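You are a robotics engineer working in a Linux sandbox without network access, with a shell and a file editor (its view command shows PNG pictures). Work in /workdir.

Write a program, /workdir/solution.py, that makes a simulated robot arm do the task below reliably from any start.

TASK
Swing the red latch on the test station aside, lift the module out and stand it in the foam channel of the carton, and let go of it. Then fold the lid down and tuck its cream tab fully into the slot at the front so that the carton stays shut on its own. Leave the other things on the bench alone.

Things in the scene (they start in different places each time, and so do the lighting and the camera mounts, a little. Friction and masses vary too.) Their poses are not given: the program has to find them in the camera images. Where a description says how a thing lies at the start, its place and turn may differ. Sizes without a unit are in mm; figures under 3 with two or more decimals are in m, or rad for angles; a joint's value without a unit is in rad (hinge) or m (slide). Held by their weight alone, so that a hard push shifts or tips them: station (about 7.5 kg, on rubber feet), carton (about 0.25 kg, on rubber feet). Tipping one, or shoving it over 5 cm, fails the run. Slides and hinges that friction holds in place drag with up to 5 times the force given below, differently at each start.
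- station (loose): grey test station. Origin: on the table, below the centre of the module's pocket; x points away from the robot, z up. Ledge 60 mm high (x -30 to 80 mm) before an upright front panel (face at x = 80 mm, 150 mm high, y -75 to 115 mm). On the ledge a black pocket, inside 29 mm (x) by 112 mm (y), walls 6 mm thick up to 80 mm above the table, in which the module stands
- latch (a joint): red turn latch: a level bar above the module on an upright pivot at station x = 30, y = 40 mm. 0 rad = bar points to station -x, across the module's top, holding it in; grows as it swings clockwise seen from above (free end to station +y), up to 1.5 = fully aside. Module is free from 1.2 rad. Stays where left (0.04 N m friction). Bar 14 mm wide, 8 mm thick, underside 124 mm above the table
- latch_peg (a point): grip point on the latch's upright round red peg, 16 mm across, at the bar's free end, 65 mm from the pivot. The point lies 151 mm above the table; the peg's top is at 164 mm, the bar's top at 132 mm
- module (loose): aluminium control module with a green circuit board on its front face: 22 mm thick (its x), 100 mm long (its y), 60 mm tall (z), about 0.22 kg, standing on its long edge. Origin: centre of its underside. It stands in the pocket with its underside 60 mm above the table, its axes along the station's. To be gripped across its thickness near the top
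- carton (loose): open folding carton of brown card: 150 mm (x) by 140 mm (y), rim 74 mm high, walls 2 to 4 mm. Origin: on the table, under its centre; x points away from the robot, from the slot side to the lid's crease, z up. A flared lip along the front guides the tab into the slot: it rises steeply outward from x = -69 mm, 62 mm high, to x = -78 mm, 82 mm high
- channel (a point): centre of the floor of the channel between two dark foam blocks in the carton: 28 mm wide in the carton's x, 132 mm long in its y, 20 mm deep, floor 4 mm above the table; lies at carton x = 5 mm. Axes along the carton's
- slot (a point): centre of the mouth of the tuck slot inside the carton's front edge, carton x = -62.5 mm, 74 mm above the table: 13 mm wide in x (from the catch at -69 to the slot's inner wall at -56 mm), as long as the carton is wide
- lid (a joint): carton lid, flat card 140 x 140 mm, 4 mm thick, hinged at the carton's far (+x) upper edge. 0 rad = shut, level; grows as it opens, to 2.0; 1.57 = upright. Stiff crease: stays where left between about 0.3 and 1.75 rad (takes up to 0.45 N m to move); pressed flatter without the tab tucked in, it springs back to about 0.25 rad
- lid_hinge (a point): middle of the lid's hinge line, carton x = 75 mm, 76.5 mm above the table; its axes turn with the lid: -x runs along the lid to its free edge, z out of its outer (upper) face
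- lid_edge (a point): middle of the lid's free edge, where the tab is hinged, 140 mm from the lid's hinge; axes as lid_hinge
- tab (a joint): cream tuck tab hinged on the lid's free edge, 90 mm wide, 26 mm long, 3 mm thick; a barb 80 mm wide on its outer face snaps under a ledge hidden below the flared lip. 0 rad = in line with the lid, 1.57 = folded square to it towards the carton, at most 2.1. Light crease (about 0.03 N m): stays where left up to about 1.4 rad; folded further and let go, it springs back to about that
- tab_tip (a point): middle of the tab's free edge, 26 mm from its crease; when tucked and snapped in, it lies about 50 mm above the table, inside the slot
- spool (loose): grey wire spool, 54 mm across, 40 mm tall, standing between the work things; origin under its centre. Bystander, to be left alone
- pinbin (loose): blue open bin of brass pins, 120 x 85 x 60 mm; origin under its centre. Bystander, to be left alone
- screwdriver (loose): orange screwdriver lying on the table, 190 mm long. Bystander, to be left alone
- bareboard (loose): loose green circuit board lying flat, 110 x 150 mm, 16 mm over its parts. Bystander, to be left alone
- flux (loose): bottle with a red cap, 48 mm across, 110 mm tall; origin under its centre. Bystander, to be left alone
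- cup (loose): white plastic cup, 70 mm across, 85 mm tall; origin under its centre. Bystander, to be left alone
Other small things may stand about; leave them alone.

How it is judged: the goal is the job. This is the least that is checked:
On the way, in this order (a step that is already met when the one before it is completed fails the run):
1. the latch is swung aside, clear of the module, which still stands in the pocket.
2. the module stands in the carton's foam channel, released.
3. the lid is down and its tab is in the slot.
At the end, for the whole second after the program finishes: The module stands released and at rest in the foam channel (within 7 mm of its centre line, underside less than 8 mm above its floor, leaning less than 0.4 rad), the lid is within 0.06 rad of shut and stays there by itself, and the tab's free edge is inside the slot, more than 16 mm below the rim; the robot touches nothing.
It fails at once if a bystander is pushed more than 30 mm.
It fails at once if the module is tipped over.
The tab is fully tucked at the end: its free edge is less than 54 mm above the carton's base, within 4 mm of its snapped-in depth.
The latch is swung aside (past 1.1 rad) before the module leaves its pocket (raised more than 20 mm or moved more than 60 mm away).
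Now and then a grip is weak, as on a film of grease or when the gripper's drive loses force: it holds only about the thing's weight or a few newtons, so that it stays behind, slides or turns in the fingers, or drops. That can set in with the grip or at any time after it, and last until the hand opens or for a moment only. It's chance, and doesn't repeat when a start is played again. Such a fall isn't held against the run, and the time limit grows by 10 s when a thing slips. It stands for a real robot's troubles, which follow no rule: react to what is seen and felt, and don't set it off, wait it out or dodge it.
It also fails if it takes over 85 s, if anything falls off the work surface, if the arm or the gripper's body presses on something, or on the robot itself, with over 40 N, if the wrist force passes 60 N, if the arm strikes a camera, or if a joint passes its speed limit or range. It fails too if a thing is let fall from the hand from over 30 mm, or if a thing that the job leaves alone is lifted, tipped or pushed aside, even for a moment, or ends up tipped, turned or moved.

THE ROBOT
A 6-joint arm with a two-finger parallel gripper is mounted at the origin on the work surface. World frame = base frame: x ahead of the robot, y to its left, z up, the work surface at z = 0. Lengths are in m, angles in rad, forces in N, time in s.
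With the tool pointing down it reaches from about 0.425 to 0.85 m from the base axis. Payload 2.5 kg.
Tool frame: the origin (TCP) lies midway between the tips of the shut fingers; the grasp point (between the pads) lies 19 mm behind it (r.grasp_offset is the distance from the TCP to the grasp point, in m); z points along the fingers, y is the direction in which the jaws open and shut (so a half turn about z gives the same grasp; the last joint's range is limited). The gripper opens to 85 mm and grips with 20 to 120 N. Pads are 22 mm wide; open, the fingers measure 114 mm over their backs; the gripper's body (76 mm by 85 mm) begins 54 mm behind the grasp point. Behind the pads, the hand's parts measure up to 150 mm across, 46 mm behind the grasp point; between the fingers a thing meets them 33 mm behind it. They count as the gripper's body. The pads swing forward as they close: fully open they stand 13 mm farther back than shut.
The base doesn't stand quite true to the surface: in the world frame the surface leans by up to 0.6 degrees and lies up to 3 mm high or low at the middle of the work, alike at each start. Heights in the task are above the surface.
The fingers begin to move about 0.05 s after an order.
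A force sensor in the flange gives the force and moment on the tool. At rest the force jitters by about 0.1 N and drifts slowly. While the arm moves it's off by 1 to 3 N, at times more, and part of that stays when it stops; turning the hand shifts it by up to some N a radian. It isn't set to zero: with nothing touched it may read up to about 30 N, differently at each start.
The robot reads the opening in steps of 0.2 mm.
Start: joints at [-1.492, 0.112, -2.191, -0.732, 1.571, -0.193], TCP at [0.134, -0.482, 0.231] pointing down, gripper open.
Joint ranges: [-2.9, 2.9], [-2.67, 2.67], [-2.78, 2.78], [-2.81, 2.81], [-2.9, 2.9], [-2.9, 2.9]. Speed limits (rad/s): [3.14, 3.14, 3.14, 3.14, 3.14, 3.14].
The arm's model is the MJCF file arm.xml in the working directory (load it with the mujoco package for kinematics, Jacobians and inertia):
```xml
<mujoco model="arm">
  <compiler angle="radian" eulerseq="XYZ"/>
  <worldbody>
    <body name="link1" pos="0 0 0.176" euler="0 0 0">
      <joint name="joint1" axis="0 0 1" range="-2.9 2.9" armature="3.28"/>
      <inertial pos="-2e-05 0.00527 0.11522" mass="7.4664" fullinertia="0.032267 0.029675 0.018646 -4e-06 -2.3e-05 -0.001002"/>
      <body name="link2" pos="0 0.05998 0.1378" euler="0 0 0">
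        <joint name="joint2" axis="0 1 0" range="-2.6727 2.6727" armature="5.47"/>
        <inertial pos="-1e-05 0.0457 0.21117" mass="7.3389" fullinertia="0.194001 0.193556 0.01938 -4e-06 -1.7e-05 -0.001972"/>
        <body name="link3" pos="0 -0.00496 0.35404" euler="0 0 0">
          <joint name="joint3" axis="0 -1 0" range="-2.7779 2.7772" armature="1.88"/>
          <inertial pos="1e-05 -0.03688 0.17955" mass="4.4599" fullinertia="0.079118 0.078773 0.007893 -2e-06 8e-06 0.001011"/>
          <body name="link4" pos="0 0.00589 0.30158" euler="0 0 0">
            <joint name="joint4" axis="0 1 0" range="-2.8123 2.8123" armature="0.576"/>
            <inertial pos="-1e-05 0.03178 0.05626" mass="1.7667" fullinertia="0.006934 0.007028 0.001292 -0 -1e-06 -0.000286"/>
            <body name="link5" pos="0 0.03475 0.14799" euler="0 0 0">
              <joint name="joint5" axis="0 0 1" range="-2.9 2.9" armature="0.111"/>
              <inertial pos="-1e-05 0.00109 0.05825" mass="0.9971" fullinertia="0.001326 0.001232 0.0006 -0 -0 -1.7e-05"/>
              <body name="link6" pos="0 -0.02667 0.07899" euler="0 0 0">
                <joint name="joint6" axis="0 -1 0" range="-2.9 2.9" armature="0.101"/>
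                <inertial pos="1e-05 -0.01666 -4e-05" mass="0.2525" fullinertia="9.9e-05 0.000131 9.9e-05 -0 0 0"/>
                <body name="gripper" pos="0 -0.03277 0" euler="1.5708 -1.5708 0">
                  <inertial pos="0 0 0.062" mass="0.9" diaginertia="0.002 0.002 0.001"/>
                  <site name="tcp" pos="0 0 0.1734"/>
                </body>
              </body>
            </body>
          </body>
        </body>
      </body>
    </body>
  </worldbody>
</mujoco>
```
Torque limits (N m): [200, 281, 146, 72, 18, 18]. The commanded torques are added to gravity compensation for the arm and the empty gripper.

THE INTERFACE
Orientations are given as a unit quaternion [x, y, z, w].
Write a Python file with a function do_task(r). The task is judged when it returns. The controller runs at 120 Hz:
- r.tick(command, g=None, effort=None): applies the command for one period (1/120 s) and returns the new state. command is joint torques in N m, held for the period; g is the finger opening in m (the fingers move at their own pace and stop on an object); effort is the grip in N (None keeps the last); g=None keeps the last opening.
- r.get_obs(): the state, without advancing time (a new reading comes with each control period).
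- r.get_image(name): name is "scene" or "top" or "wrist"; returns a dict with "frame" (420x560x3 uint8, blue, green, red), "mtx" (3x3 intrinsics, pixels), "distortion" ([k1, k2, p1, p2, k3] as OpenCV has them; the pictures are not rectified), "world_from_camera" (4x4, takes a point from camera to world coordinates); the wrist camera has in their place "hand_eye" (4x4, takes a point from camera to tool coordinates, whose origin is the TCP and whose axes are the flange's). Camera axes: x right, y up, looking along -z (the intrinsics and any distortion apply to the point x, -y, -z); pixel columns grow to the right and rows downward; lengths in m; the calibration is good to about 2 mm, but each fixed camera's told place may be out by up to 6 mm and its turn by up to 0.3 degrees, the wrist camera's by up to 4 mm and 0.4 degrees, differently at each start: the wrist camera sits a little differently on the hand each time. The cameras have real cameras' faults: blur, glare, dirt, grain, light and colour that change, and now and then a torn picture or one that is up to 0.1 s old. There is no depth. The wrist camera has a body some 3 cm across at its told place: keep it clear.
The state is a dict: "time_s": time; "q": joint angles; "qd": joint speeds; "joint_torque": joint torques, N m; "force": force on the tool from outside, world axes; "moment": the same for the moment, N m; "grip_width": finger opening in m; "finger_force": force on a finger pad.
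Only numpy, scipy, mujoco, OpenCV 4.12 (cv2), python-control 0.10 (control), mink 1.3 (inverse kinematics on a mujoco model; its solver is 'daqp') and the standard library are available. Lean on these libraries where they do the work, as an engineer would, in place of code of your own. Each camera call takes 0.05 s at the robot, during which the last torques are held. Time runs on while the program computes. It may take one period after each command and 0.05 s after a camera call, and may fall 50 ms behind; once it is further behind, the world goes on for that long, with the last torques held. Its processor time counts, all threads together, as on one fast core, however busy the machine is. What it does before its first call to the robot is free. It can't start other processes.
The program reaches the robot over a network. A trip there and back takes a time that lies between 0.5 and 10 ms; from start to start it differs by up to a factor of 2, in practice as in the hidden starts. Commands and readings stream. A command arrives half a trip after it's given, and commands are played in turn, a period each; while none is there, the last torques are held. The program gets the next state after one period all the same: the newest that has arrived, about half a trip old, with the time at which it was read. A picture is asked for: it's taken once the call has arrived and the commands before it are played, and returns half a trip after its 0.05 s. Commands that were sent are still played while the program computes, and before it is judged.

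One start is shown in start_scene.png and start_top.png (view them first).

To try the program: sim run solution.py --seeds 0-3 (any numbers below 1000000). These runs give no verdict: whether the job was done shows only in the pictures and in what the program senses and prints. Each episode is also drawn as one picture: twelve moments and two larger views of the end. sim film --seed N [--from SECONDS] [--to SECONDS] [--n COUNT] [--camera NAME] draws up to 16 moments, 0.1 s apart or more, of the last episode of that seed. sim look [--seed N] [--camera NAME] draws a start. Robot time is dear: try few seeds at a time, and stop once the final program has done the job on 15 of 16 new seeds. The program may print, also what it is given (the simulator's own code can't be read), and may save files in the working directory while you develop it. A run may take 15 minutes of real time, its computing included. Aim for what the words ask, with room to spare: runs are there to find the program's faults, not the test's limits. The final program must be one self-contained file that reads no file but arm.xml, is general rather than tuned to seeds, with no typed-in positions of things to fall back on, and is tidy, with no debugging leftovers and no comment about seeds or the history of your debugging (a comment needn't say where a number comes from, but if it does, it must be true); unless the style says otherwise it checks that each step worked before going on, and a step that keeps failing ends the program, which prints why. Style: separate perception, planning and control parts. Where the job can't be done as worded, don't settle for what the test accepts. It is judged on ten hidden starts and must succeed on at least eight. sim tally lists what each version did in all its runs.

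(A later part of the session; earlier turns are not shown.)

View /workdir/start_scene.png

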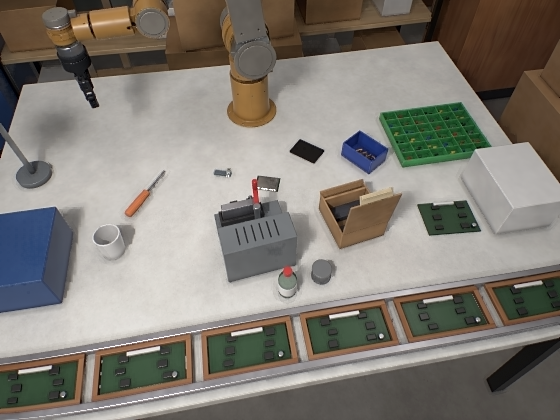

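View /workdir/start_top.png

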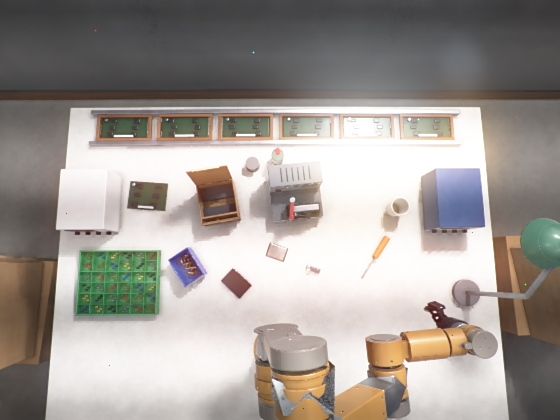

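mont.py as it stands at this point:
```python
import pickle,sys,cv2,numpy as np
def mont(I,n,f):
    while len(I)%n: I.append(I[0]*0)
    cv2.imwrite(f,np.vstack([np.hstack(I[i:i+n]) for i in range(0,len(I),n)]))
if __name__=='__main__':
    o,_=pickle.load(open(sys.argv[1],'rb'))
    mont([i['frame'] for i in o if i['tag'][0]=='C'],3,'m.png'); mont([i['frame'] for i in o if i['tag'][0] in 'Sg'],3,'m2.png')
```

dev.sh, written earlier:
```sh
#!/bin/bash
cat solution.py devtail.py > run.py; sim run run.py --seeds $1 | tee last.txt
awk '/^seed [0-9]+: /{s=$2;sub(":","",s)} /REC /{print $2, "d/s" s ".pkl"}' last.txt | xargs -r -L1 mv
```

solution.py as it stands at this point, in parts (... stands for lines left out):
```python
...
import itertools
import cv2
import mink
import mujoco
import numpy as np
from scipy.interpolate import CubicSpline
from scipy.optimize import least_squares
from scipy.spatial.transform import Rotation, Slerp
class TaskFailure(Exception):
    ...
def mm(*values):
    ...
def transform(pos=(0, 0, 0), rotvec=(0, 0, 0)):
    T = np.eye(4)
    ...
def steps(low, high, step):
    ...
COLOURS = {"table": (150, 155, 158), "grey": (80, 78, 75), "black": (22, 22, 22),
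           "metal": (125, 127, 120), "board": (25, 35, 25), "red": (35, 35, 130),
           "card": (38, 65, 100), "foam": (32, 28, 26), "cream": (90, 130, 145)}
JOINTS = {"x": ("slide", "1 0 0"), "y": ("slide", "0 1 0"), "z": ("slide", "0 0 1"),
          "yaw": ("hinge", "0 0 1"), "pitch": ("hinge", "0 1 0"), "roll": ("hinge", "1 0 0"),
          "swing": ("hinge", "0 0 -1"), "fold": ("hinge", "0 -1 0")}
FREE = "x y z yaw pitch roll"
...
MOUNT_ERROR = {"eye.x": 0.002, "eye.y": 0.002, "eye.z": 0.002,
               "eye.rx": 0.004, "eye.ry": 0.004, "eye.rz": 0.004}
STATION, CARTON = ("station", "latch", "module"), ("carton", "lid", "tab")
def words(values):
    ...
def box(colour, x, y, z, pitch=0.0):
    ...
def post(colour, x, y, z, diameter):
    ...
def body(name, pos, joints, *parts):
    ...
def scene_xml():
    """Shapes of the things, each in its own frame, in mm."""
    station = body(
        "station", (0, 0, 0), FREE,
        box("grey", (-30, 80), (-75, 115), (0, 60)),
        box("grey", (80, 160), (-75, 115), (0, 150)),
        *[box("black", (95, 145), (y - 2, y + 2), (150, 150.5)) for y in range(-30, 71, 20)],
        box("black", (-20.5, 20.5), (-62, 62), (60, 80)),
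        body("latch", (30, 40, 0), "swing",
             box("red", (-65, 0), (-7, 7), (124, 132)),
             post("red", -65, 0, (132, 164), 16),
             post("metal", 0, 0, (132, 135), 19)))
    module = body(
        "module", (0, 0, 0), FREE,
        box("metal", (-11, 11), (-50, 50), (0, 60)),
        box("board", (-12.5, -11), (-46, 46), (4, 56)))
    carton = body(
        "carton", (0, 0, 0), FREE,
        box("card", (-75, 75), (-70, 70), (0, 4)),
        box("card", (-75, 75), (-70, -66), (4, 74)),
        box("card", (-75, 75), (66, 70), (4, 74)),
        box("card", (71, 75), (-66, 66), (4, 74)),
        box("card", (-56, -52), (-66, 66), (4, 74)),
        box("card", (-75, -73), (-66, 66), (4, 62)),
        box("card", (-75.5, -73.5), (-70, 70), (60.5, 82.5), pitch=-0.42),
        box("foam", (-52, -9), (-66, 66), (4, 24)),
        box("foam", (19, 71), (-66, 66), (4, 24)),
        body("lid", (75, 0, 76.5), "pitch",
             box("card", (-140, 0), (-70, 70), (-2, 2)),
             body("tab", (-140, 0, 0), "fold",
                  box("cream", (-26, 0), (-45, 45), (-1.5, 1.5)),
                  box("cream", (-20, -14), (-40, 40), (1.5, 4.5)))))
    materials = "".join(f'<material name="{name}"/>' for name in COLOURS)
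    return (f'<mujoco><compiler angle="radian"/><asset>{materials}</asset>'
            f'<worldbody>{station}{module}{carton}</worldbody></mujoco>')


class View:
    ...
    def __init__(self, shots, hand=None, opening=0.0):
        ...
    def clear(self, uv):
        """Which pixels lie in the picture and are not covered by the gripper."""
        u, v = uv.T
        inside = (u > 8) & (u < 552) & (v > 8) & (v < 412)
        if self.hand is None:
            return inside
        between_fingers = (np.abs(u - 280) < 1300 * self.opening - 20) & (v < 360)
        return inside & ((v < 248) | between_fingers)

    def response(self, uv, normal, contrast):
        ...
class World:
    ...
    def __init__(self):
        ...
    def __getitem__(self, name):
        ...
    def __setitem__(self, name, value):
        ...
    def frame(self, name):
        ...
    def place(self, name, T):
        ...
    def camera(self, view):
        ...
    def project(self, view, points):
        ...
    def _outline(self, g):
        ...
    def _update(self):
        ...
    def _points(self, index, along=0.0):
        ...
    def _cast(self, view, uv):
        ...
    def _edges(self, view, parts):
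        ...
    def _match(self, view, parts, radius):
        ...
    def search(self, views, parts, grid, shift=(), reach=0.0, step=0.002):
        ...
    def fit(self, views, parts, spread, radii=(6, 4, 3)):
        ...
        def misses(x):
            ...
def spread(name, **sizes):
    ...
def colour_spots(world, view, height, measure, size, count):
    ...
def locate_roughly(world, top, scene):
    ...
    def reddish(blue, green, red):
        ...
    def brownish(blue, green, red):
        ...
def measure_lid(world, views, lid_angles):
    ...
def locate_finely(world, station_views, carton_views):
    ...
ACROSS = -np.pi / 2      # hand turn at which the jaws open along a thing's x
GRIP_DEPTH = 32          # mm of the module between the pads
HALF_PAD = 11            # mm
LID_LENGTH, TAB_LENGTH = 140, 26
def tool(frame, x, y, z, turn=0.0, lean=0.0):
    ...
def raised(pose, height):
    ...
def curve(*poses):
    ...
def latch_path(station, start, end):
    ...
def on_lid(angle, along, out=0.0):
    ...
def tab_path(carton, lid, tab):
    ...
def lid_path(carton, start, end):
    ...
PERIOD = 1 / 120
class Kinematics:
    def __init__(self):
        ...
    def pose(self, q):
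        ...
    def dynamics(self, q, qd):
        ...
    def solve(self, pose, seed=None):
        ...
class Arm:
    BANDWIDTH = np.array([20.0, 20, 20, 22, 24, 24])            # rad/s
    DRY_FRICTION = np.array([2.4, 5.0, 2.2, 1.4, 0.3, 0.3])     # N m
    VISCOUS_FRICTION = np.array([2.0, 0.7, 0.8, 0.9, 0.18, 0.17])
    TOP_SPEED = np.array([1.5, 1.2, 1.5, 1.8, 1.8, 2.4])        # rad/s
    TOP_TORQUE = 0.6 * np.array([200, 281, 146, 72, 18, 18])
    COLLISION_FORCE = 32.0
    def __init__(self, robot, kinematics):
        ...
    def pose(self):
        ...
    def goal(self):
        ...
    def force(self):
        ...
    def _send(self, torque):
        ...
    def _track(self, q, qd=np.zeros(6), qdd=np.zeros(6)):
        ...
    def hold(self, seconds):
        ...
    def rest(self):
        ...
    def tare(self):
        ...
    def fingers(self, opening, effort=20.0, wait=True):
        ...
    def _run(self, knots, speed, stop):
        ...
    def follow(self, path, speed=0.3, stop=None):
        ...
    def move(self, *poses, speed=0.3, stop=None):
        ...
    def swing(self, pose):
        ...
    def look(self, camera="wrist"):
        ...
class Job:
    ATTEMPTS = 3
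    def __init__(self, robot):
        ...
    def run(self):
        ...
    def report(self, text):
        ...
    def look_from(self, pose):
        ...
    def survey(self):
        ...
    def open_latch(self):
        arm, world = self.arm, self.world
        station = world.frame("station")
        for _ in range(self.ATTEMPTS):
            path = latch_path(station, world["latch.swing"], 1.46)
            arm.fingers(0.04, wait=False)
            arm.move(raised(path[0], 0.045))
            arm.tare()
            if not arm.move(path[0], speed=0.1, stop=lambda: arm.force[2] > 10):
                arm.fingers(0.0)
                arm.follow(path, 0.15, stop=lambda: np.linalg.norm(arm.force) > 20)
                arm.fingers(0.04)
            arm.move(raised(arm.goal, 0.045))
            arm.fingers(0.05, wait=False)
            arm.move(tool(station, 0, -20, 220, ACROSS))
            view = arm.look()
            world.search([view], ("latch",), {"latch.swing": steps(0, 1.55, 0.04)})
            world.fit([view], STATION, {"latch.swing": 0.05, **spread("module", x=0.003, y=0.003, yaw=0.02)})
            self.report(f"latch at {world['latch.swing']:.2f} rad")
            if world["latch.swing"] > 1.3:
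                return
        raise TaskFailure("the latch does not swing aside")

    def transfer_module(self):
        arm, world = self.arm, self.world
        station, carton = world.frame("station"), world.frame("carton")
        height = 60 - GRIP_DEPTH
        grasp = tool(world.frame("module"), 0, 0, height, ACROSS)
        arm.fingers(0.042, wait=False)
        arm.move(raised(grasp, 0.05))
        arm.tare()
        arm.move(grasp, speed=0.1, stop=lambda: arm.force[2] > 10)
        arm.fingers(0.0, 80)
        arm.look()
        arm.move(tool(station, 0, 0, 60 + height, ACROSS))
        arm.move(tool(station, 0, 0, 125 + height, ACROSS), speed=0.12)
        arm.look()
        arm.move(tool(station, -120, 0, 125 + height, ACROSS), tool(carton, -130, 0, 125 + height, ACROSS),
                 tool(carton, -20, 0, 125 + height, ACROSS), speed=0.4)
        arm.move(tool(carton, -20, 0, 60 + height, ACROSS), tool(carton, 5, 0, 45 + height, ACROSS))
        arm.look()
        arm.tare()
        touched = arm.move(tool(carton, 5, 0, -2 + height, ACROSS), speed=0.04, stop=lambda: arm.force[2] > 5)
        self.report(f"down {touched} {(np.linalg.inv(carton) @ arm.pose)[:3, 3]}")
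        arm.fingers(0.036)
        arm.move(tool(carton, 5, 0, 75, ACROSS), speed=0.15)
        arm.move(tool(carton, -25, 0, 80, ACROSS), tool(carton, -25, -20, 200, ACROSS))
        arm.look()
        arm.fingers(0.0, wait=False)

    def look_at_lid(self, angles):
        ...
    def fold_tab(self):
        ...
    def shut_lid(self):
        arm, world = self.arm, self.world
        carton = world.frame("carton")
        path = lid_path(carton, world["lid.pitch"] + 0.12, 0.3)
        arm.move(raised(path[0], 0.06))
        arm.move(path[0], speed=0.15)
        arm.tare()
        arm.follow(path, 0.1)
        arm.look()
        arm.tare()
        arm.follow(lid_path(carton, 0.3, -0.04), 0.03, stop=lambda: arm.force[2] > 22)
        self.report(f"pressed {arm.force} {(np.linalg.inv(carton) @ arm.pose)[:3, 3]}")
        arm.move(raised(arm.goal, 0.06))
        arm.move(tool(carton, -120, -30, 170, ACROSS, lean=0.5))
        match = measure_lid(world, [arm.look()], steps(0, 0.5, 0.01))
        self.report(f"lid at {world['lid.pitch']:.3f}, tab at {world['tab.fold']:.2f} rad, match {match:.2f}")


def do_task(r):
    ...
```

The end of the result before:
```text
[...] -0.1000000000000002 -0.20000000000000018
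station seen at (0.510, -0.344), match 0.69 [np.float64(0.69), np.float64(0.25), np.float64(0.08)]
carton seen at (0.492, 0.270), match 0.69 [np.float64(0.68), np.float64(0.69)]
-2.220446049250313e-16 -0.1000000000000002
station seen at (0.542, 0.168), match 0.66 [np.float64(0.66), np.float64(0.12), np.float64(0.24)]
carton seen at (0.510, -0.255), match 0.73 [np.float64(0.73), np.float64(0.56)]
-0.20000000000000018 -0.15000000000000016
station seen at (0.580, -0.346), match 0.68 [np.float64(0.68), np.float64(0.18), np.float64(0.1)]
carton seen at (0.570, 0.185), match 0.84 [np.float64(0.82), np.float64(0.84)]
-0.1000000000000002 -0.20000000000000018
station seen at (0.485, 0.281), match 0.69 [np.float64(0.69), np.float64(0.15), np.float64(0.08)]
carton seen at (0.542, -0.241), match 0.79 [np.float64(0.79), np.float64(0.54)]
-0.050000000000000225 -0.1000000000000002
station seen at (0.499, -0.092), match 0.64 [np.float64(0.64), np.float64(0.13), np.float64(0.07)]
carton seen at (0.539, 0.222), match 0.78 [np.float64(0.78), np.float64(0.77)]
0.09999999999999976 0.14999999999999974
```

```bash
cd /workdir; ./dev.sh 1; cat > show.py <<'E'
import sys,pickle,cv2,numpy as np
from solution import *
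from mont import mont
def load(s):
    R=pickle.load(open(f'd/s{s}.pkl','rb'))
    for v in R['views']:
        v['v']=View(v['shots'],v['hand'],v['opening'])
        nx=[n for n in R['notes'] if n[0]>=v['t']]; v['after']=nx[0][2] if nx else v['before']
    R['log']=np.array(R['log']);return R
def draw(w,v,parts=STATION+CARTON,s=1,txt=''):
    im=(cv2.resize(v.image/255,None,fx=s,fy=s,interpolation=cv2.INTER_CUBIC).clip(0,1)**.75*270).clip(0,255).astype(np.uint8)
    if parts:
        i,uv,n,wt=w._match(v,parts,3); p=w.project(v,w._points(i))
        for a,b,c in zip(p,uv,wt):
            col=(0,255,0) if c>0 and np.linalg.norm(a-b)<1.5 else (255,0,255)
            cv2.circle(im,tuple(np.int32(((a+.5)*s-.5)*16)),12,col,-1,cv2.LINE_AA,4)
    cv2.putText(im,txt,(5,15),0,.5,(0,255,255));return im
def plotlog(R,t0,t1,f='m2.png'):
    import matplotlib;matplotlib.use('Agg');import matplotlib.pyplot as P
    L=R['log'];L=L[(L[:,0]>t0)&(L[:,0]<t1)];k=Kinematics();w=World();w.state=R['notes'][0][2];C=np.linalg.inv(w.frame('carton'))
    A=np.array([(C@k.pose(q))[:3,3] for q in L[:,1:7]])*1e3;B=np.array([(C@k.pose(q))[:3,3] for q in L[:,7:13]])*1e3
    _,ax=P.subplots(5,1,figsize=(16,11),sharex=True)
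    for a,y in zip(ax,[A,A-B,L[:,13:16]@C[:3,:3].T,np.c_[L[:,16]*1e3,L[:,17]],L[:,21:24]]): a.plot(L[:,0],y,lw=.8);a.grid()
    P.tight_layout();P.savefig(f)
if __name__=='__main__':
    R=load(sys.argv[1]);w=World();I=[]
    a,b=(int(x) for x in sys.argv[2:4]) if len(sys.argv)>2 else (2,99)
    for k,v in list(enumerate(R['views']))[a:b]:
        w.state=v['after'].copy();I.append(draw(w,v['v'],txt=f"{k} t={v['t']:.1f}"))
    mont(I,3,'m.png');plotlog(R,*([float(x) for x in sys.argv[4:6]] or (0,99)))
E
python show.py 1 8 99
```

```text
seed 1: ran (52.94 s, 1.46 s of it while the program computed)
  peaks (forces smoothed over 0.04 s; joint_speed as a share of its limit): {'wrist_N': 32.18, 'joint_speed': 0.76}
  printed:
    station seen at (0.583, -0.315), match 0.62 [np.float64(0.62), np.float64(0.12), np.float64(0.09)]
    carton seen at (0.613, 0.187), match 0.70 [np.float64(0.54), np.float64(0.7)]
     14.4 s  surveyed: match 0.85, latch 0.14, lid 1.62, tab 0.36 rad
     20.8 s  latch at 1.48 rad
     31.1 s  down True [ 5.35634330e-03 -3.43061495e-05  3.24485855e-02]
     35.2 s  lid at 1.62, tab at 0.35 rad, match 0.71
     40.9 s  lid at 1.58, tab at 1.67 rad, match 0.69
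     48.9 s  pressed [-15.07299356  -3.24759468  22.33527106] [-0.03916035  0.00031861  0.07825341]
     51.4 s  lid at 0.004, tab at 0.48 rad, match 0.79
    REC d/r_220896761.pkl
seed 1 drawn, picture: /workdir/pics/film_4_1.png
1 run
```

View /workdir/m.png

View /workdir/m2.png

View /workdir/pics/film_4_1.png

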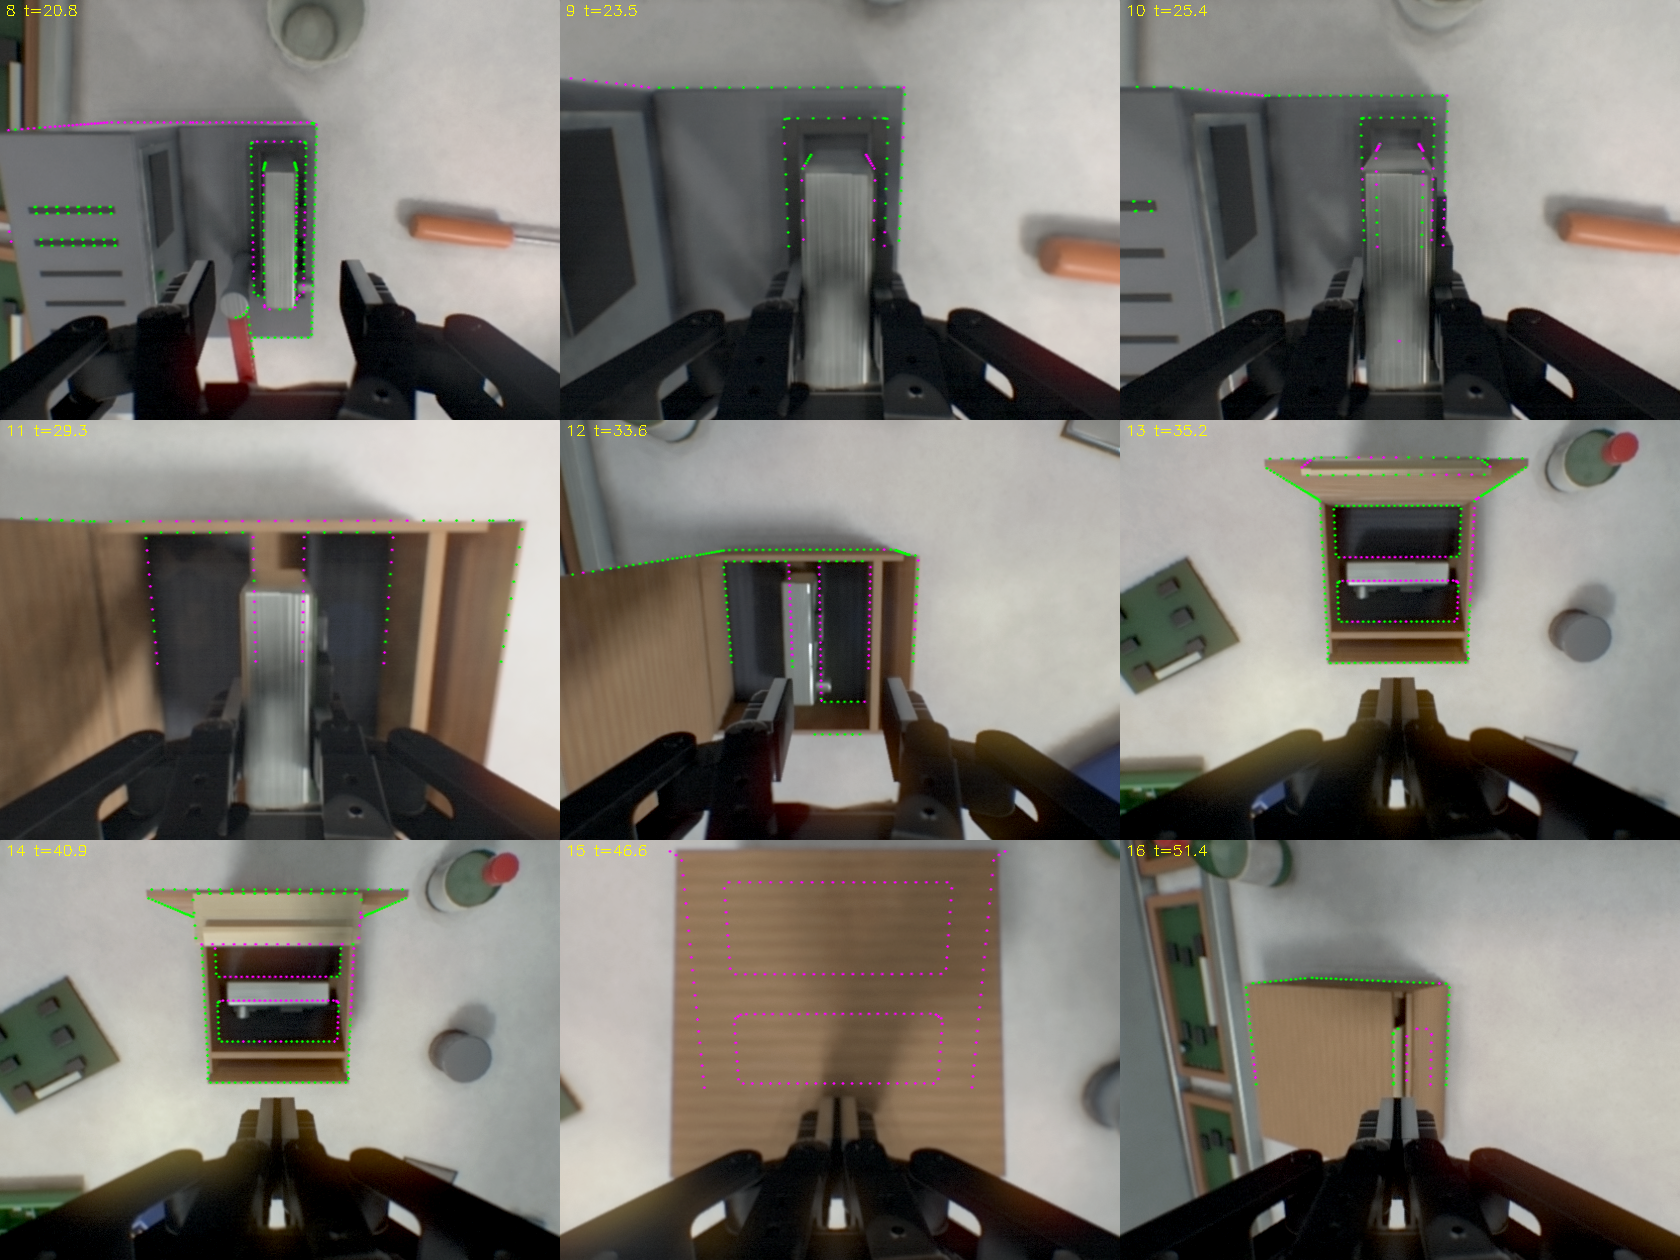

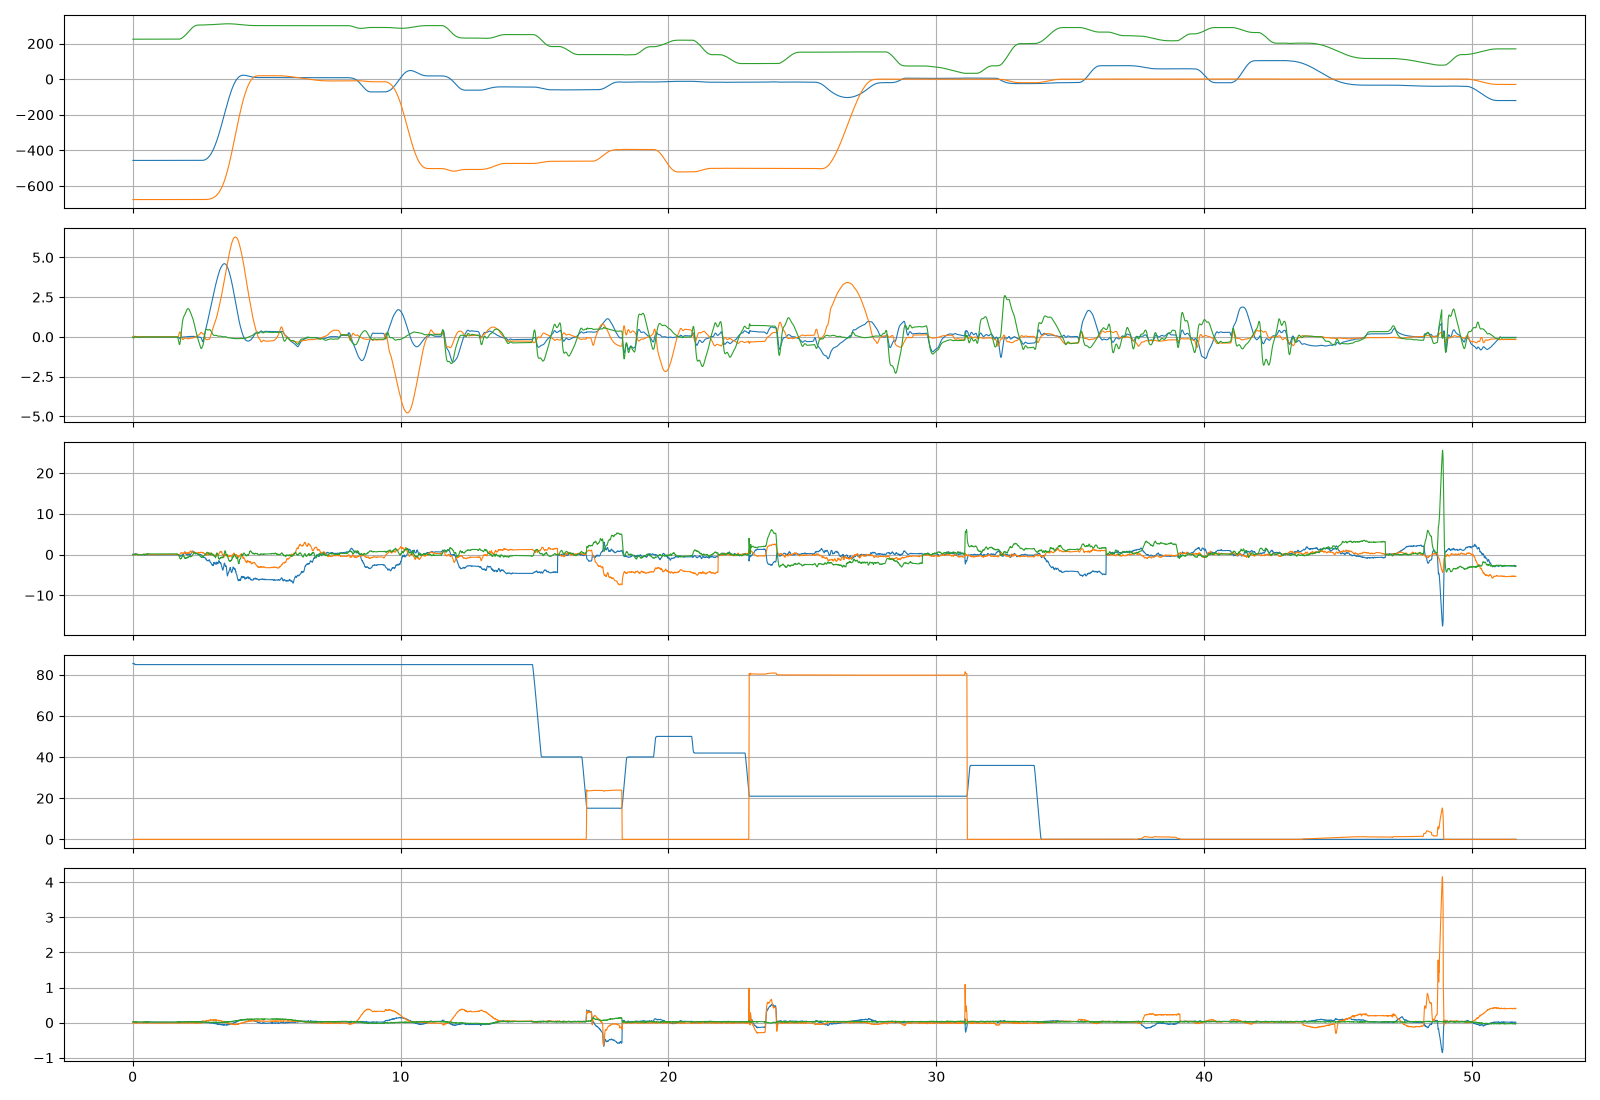

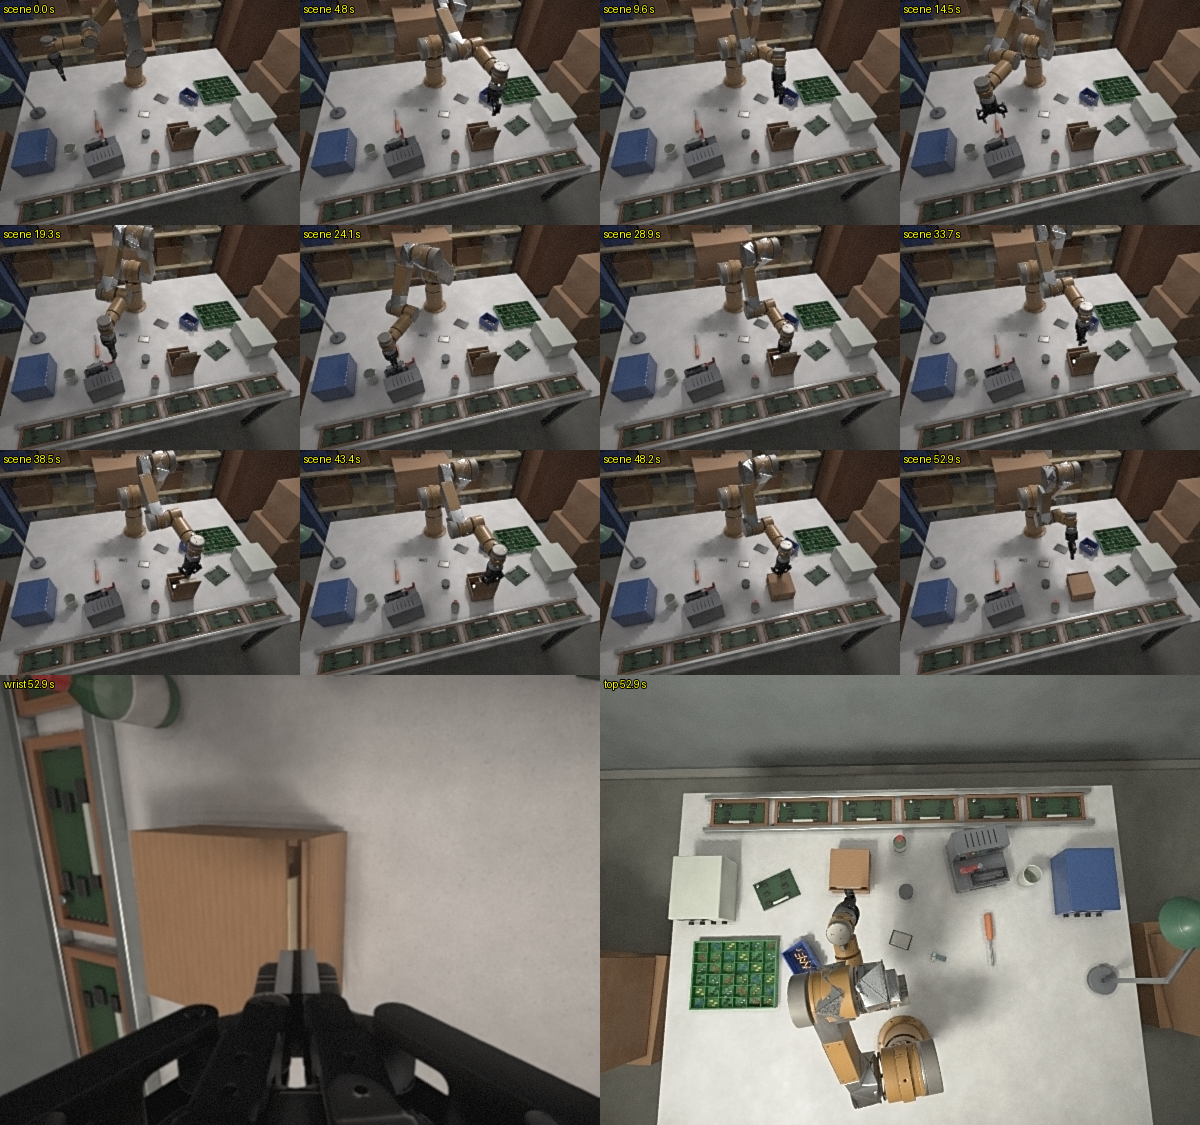

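```bash
cd /workdir; python - <<'E'
s=open('solution.py').read()
s=s.replace('''        box("metal", (-11, 11), (-50, 50), (0, 60)),
''','''        box("grey", (-11, 11), (-50, 50), (0, 59.5)),
        box("metal", (-11, 11), (-50, 50), (59.5, 60)),
''')
s=s.replace('''        between_fingers = (np.abs(u - 280) < 1300 * self.opening - 20) & (v < 360)''','''        between_fingers = (np.abs(u - 280) < 1300 * self.opening - 15) & (v < 360)''')
open('solution.py','w').write(s)
E
cat > h.py <<'E'
from show import *
R=load(1);w=World();I=[]
for k in (9,10,11):
    v=R['views'][k];w.state=v['before'].copy();V=v['v'];V.opening=.045
    nom=V.hand@np.linalg.inv(tool(np.eye(4),0,0,28,ACROSS));w.place('module',nom)
    m=w.fit([V],('module',),spread('module',x=.002,y=.005,z=.01,roll=.1,yaw=.01))
    D=np.linalg.inv(nom)@w.frame('module');print(m,D[:3,3]*1e3,Rotation.from_matrix(D[:3,:3]).as_rotvec())
    I.append(draw(w,V,('module',),3)[380:1200,600:1100])
mont(I,3,'m.png')
E
python h.py
python - <<'E'
s=open('/workdir/solution.py').read()
s=s.replace('''            arm.fingers(0.05, wait=False)
            arm.move(tool(station, 0, -20, 220, ACROSS))''','''            arm.fingers(0.085, wait=False)
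            arm.move(tool(station, 15, 45, 240, ACROSS))''')
s=s.replace('''        arm.move(tool(station, 0, 0, 60 + height, ACROSS))
        arm.move(tool(station, 0, 0, 125 + height, ACROSS), speed=0.12)''','''        arm.move(tool(station, 0, 0, 65 + height, ACROSS),tool(station, 0, 0, 125 + height, ACROSS), speed=0.12)''')
s=s.replace("arm.force[2] > 22","arm.force[2] > 14")
open('/workdir/solution.py','w').write(s)
E
./dev.sh 2-5
```

View /workdir/m.png

```text
0.9016393442622951 [ 0.43347189  1.0549212  -1.5696688 ] [-7.80005582e-03  1.89327128e-05 -2.45810540e-03]
0.6744186046511628 [ 0.14435666  0.76122926 -3.55345022] [-1.64057502e-02  2.60456086e-05 -2.49785029e-03]
0.7066666666666667 [ 0.54961228  0.75302624 -2.27141924] [-9.14476742e-03  9.50234169e-06 -2.17429480e-03]
seed 2: ran (57.08 s, 1.56 s of it while the program computed)
  peaks (forces smoothed over 0.04 s; joint_speed as a share of its limit): {'wrist_N': 24.48, 'joint_speed': 0.76}
  printed:
    station seen at (0.429, -0.275), match 0.70 [np.float64(0.7), np.float64(0.13), np.float64(0.21)]
    carton seen at (0.582, 0.112), match 0.72 [np.float64(0.64), np.float64(0.72)]
     14.1 s  surveyed: match 0.81, latch 0.06, lid 1.72, tab 0.44 rad
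     20.5 s  latch at 1.47 rad
     30.0 s  down True [5.20348607e-03 1.60134953e-05 3.11049481e-02]
     34.1 s  lid at 1.72, tab at 0.42 rad, match 0.63
     39.9 s  lid at 1.71, tab at 1.18 rad, match 0.64
     44.6 s  lid at 1.69, tab at 1.71 rad, match 0.64
     52.9 s  pressed [-12.35514157  -1.01622527  14.51059404] [-0.03980551  0.00019294  0.07746242]
     55.6 s  lid at -0.002, tab at 1.57 rad, match 0.80
    REC d/r_221012739.pkl
seed 3: ran (53.42 s, 1.52 s of it while the program computed)
  peaks (forces smoothed over 0.04 s; joint_speed as a share of its limit): {'wrist_N': 24.19, 'joint_speed': 0.76}
  printed:
    station seen at (0.504, -0.322), match 0.73 [np.float64(0.73), np.float64(0.15), np.float64(0.18)]
    carton seen at (0.463, 0.301), match 0.73 [np.float64(0.73), np.float64(0.73)]
     14.6 s  surveyed: match 0.77, latch 0.10, lid 1.68, tab 0.58 rad
     21.0 s  latch at 1.46 rad
     31.4 s  down True [ 5.25774580e-03 -2.91309879e-05  3.30733619e-02]
     35.5 s  lid at 1.68, tab at 0.50 rad, match 0.69
     41.1 s  lid at 1.65, tab at 1.70 rad, match 0.70
     49.2 s  pressed [-8.77527967 -4.05204034 15.06934489] [-0.03973175  0.00044745  0.078481  ]
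     51.9 s  lid at 0.007, tab at 1.55 rad, match 0.81
    REC d/r_221007617.pkl
seed 4: ran (55.13 s, 1.47 s of it while the program computed)
  peaks (forces smoothed over 0.04 s; joint_speed as a share of its limit): {'wrist_N': 23.88, 'joint_speed': 0.76}
  printed:
    station seen at (0.540, 0.193), match 0.69 [np.float64(0.69), np.float64(0.1), np.float64(0.2)]
    carton seen at (0.515, -0.241), match 0.72 [np.float64(0.72), np.float64(0.49)]
     14.0 s  surveyed: match 0.78, latch 0.15, lid 1.72, tab 0.52 rad
     20.2 s  latch at 1.46 rad
     29.9 s  down True [5.14470992e-03 7.78468603e-05 3.13344223e-02]
     34.0 s  lid at 1.72, tab at 0.32 rad, match 0.80
     39.8 s  lid at 1.71, tab at 1.16 rad, match 0.84
     44.6 s  lid at 1.70, tab at 1.66 rad, match 0.82
     52.8 s  pressed [-8.27506789  4.4892981  15.12221789] [-0.03966621 -0.00025162  0.07855484]
     53.6 s  stopped: the arm cannot reach [ 0.398 -0.252  0.169]
    REC d/r_221011785.pkl
seed 5: ran (52.83 s, 1.43 s of it while the program computed)
  peaks (forces smoothed over 0.04 s; joint_speed as a share of its limit): {'wrist_N': 24.75, 'joint_speed': 0.76}
  printed:
    station seen at (0.577, -0.354), match 0.66 [np.float64(0.66), np.float64(0.1), np.float64(0.07)]
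    carton seen at (0.561, 0.187), match 0.82 [np.float64(0.78), np.float64(0.82)]
     14.5 s  surveyed: match 0.70, latch 0.17, lid 1.70, tab 0.62 rad
     20.7 s  latch at 1.45 rad
     30.9 s  down True [ 5.41803123e-03 -6.64369970e-06  3.26608085e-02]
     35.0 s  lid at 1.69, tab at 0.51 rad, match 0.68
     40.5 s  lid at 1.67, tab at 1.71 rad, match 0.75
     48.7 s  pressed [-10.48496752  -3.49037786  14.77077849] [-3.95353871e-02 -5.72619427e-05  7.86404574e-02]
     51.3 s  lid at 0.006, tab at 1.50 rad, match 0.79
    REC d/r_221007883.pkl
seed 2 drawn, picture: /workdir/pics/film_8_2.png
seed 3 drawn, picture: /workdir/pics/film_8_3.png
seed 4 drawn, picture: /workdir/pics/film_8_4.png
seed 5 drawn, picture: /workdir/pics/film_8_5.png
4 run
```

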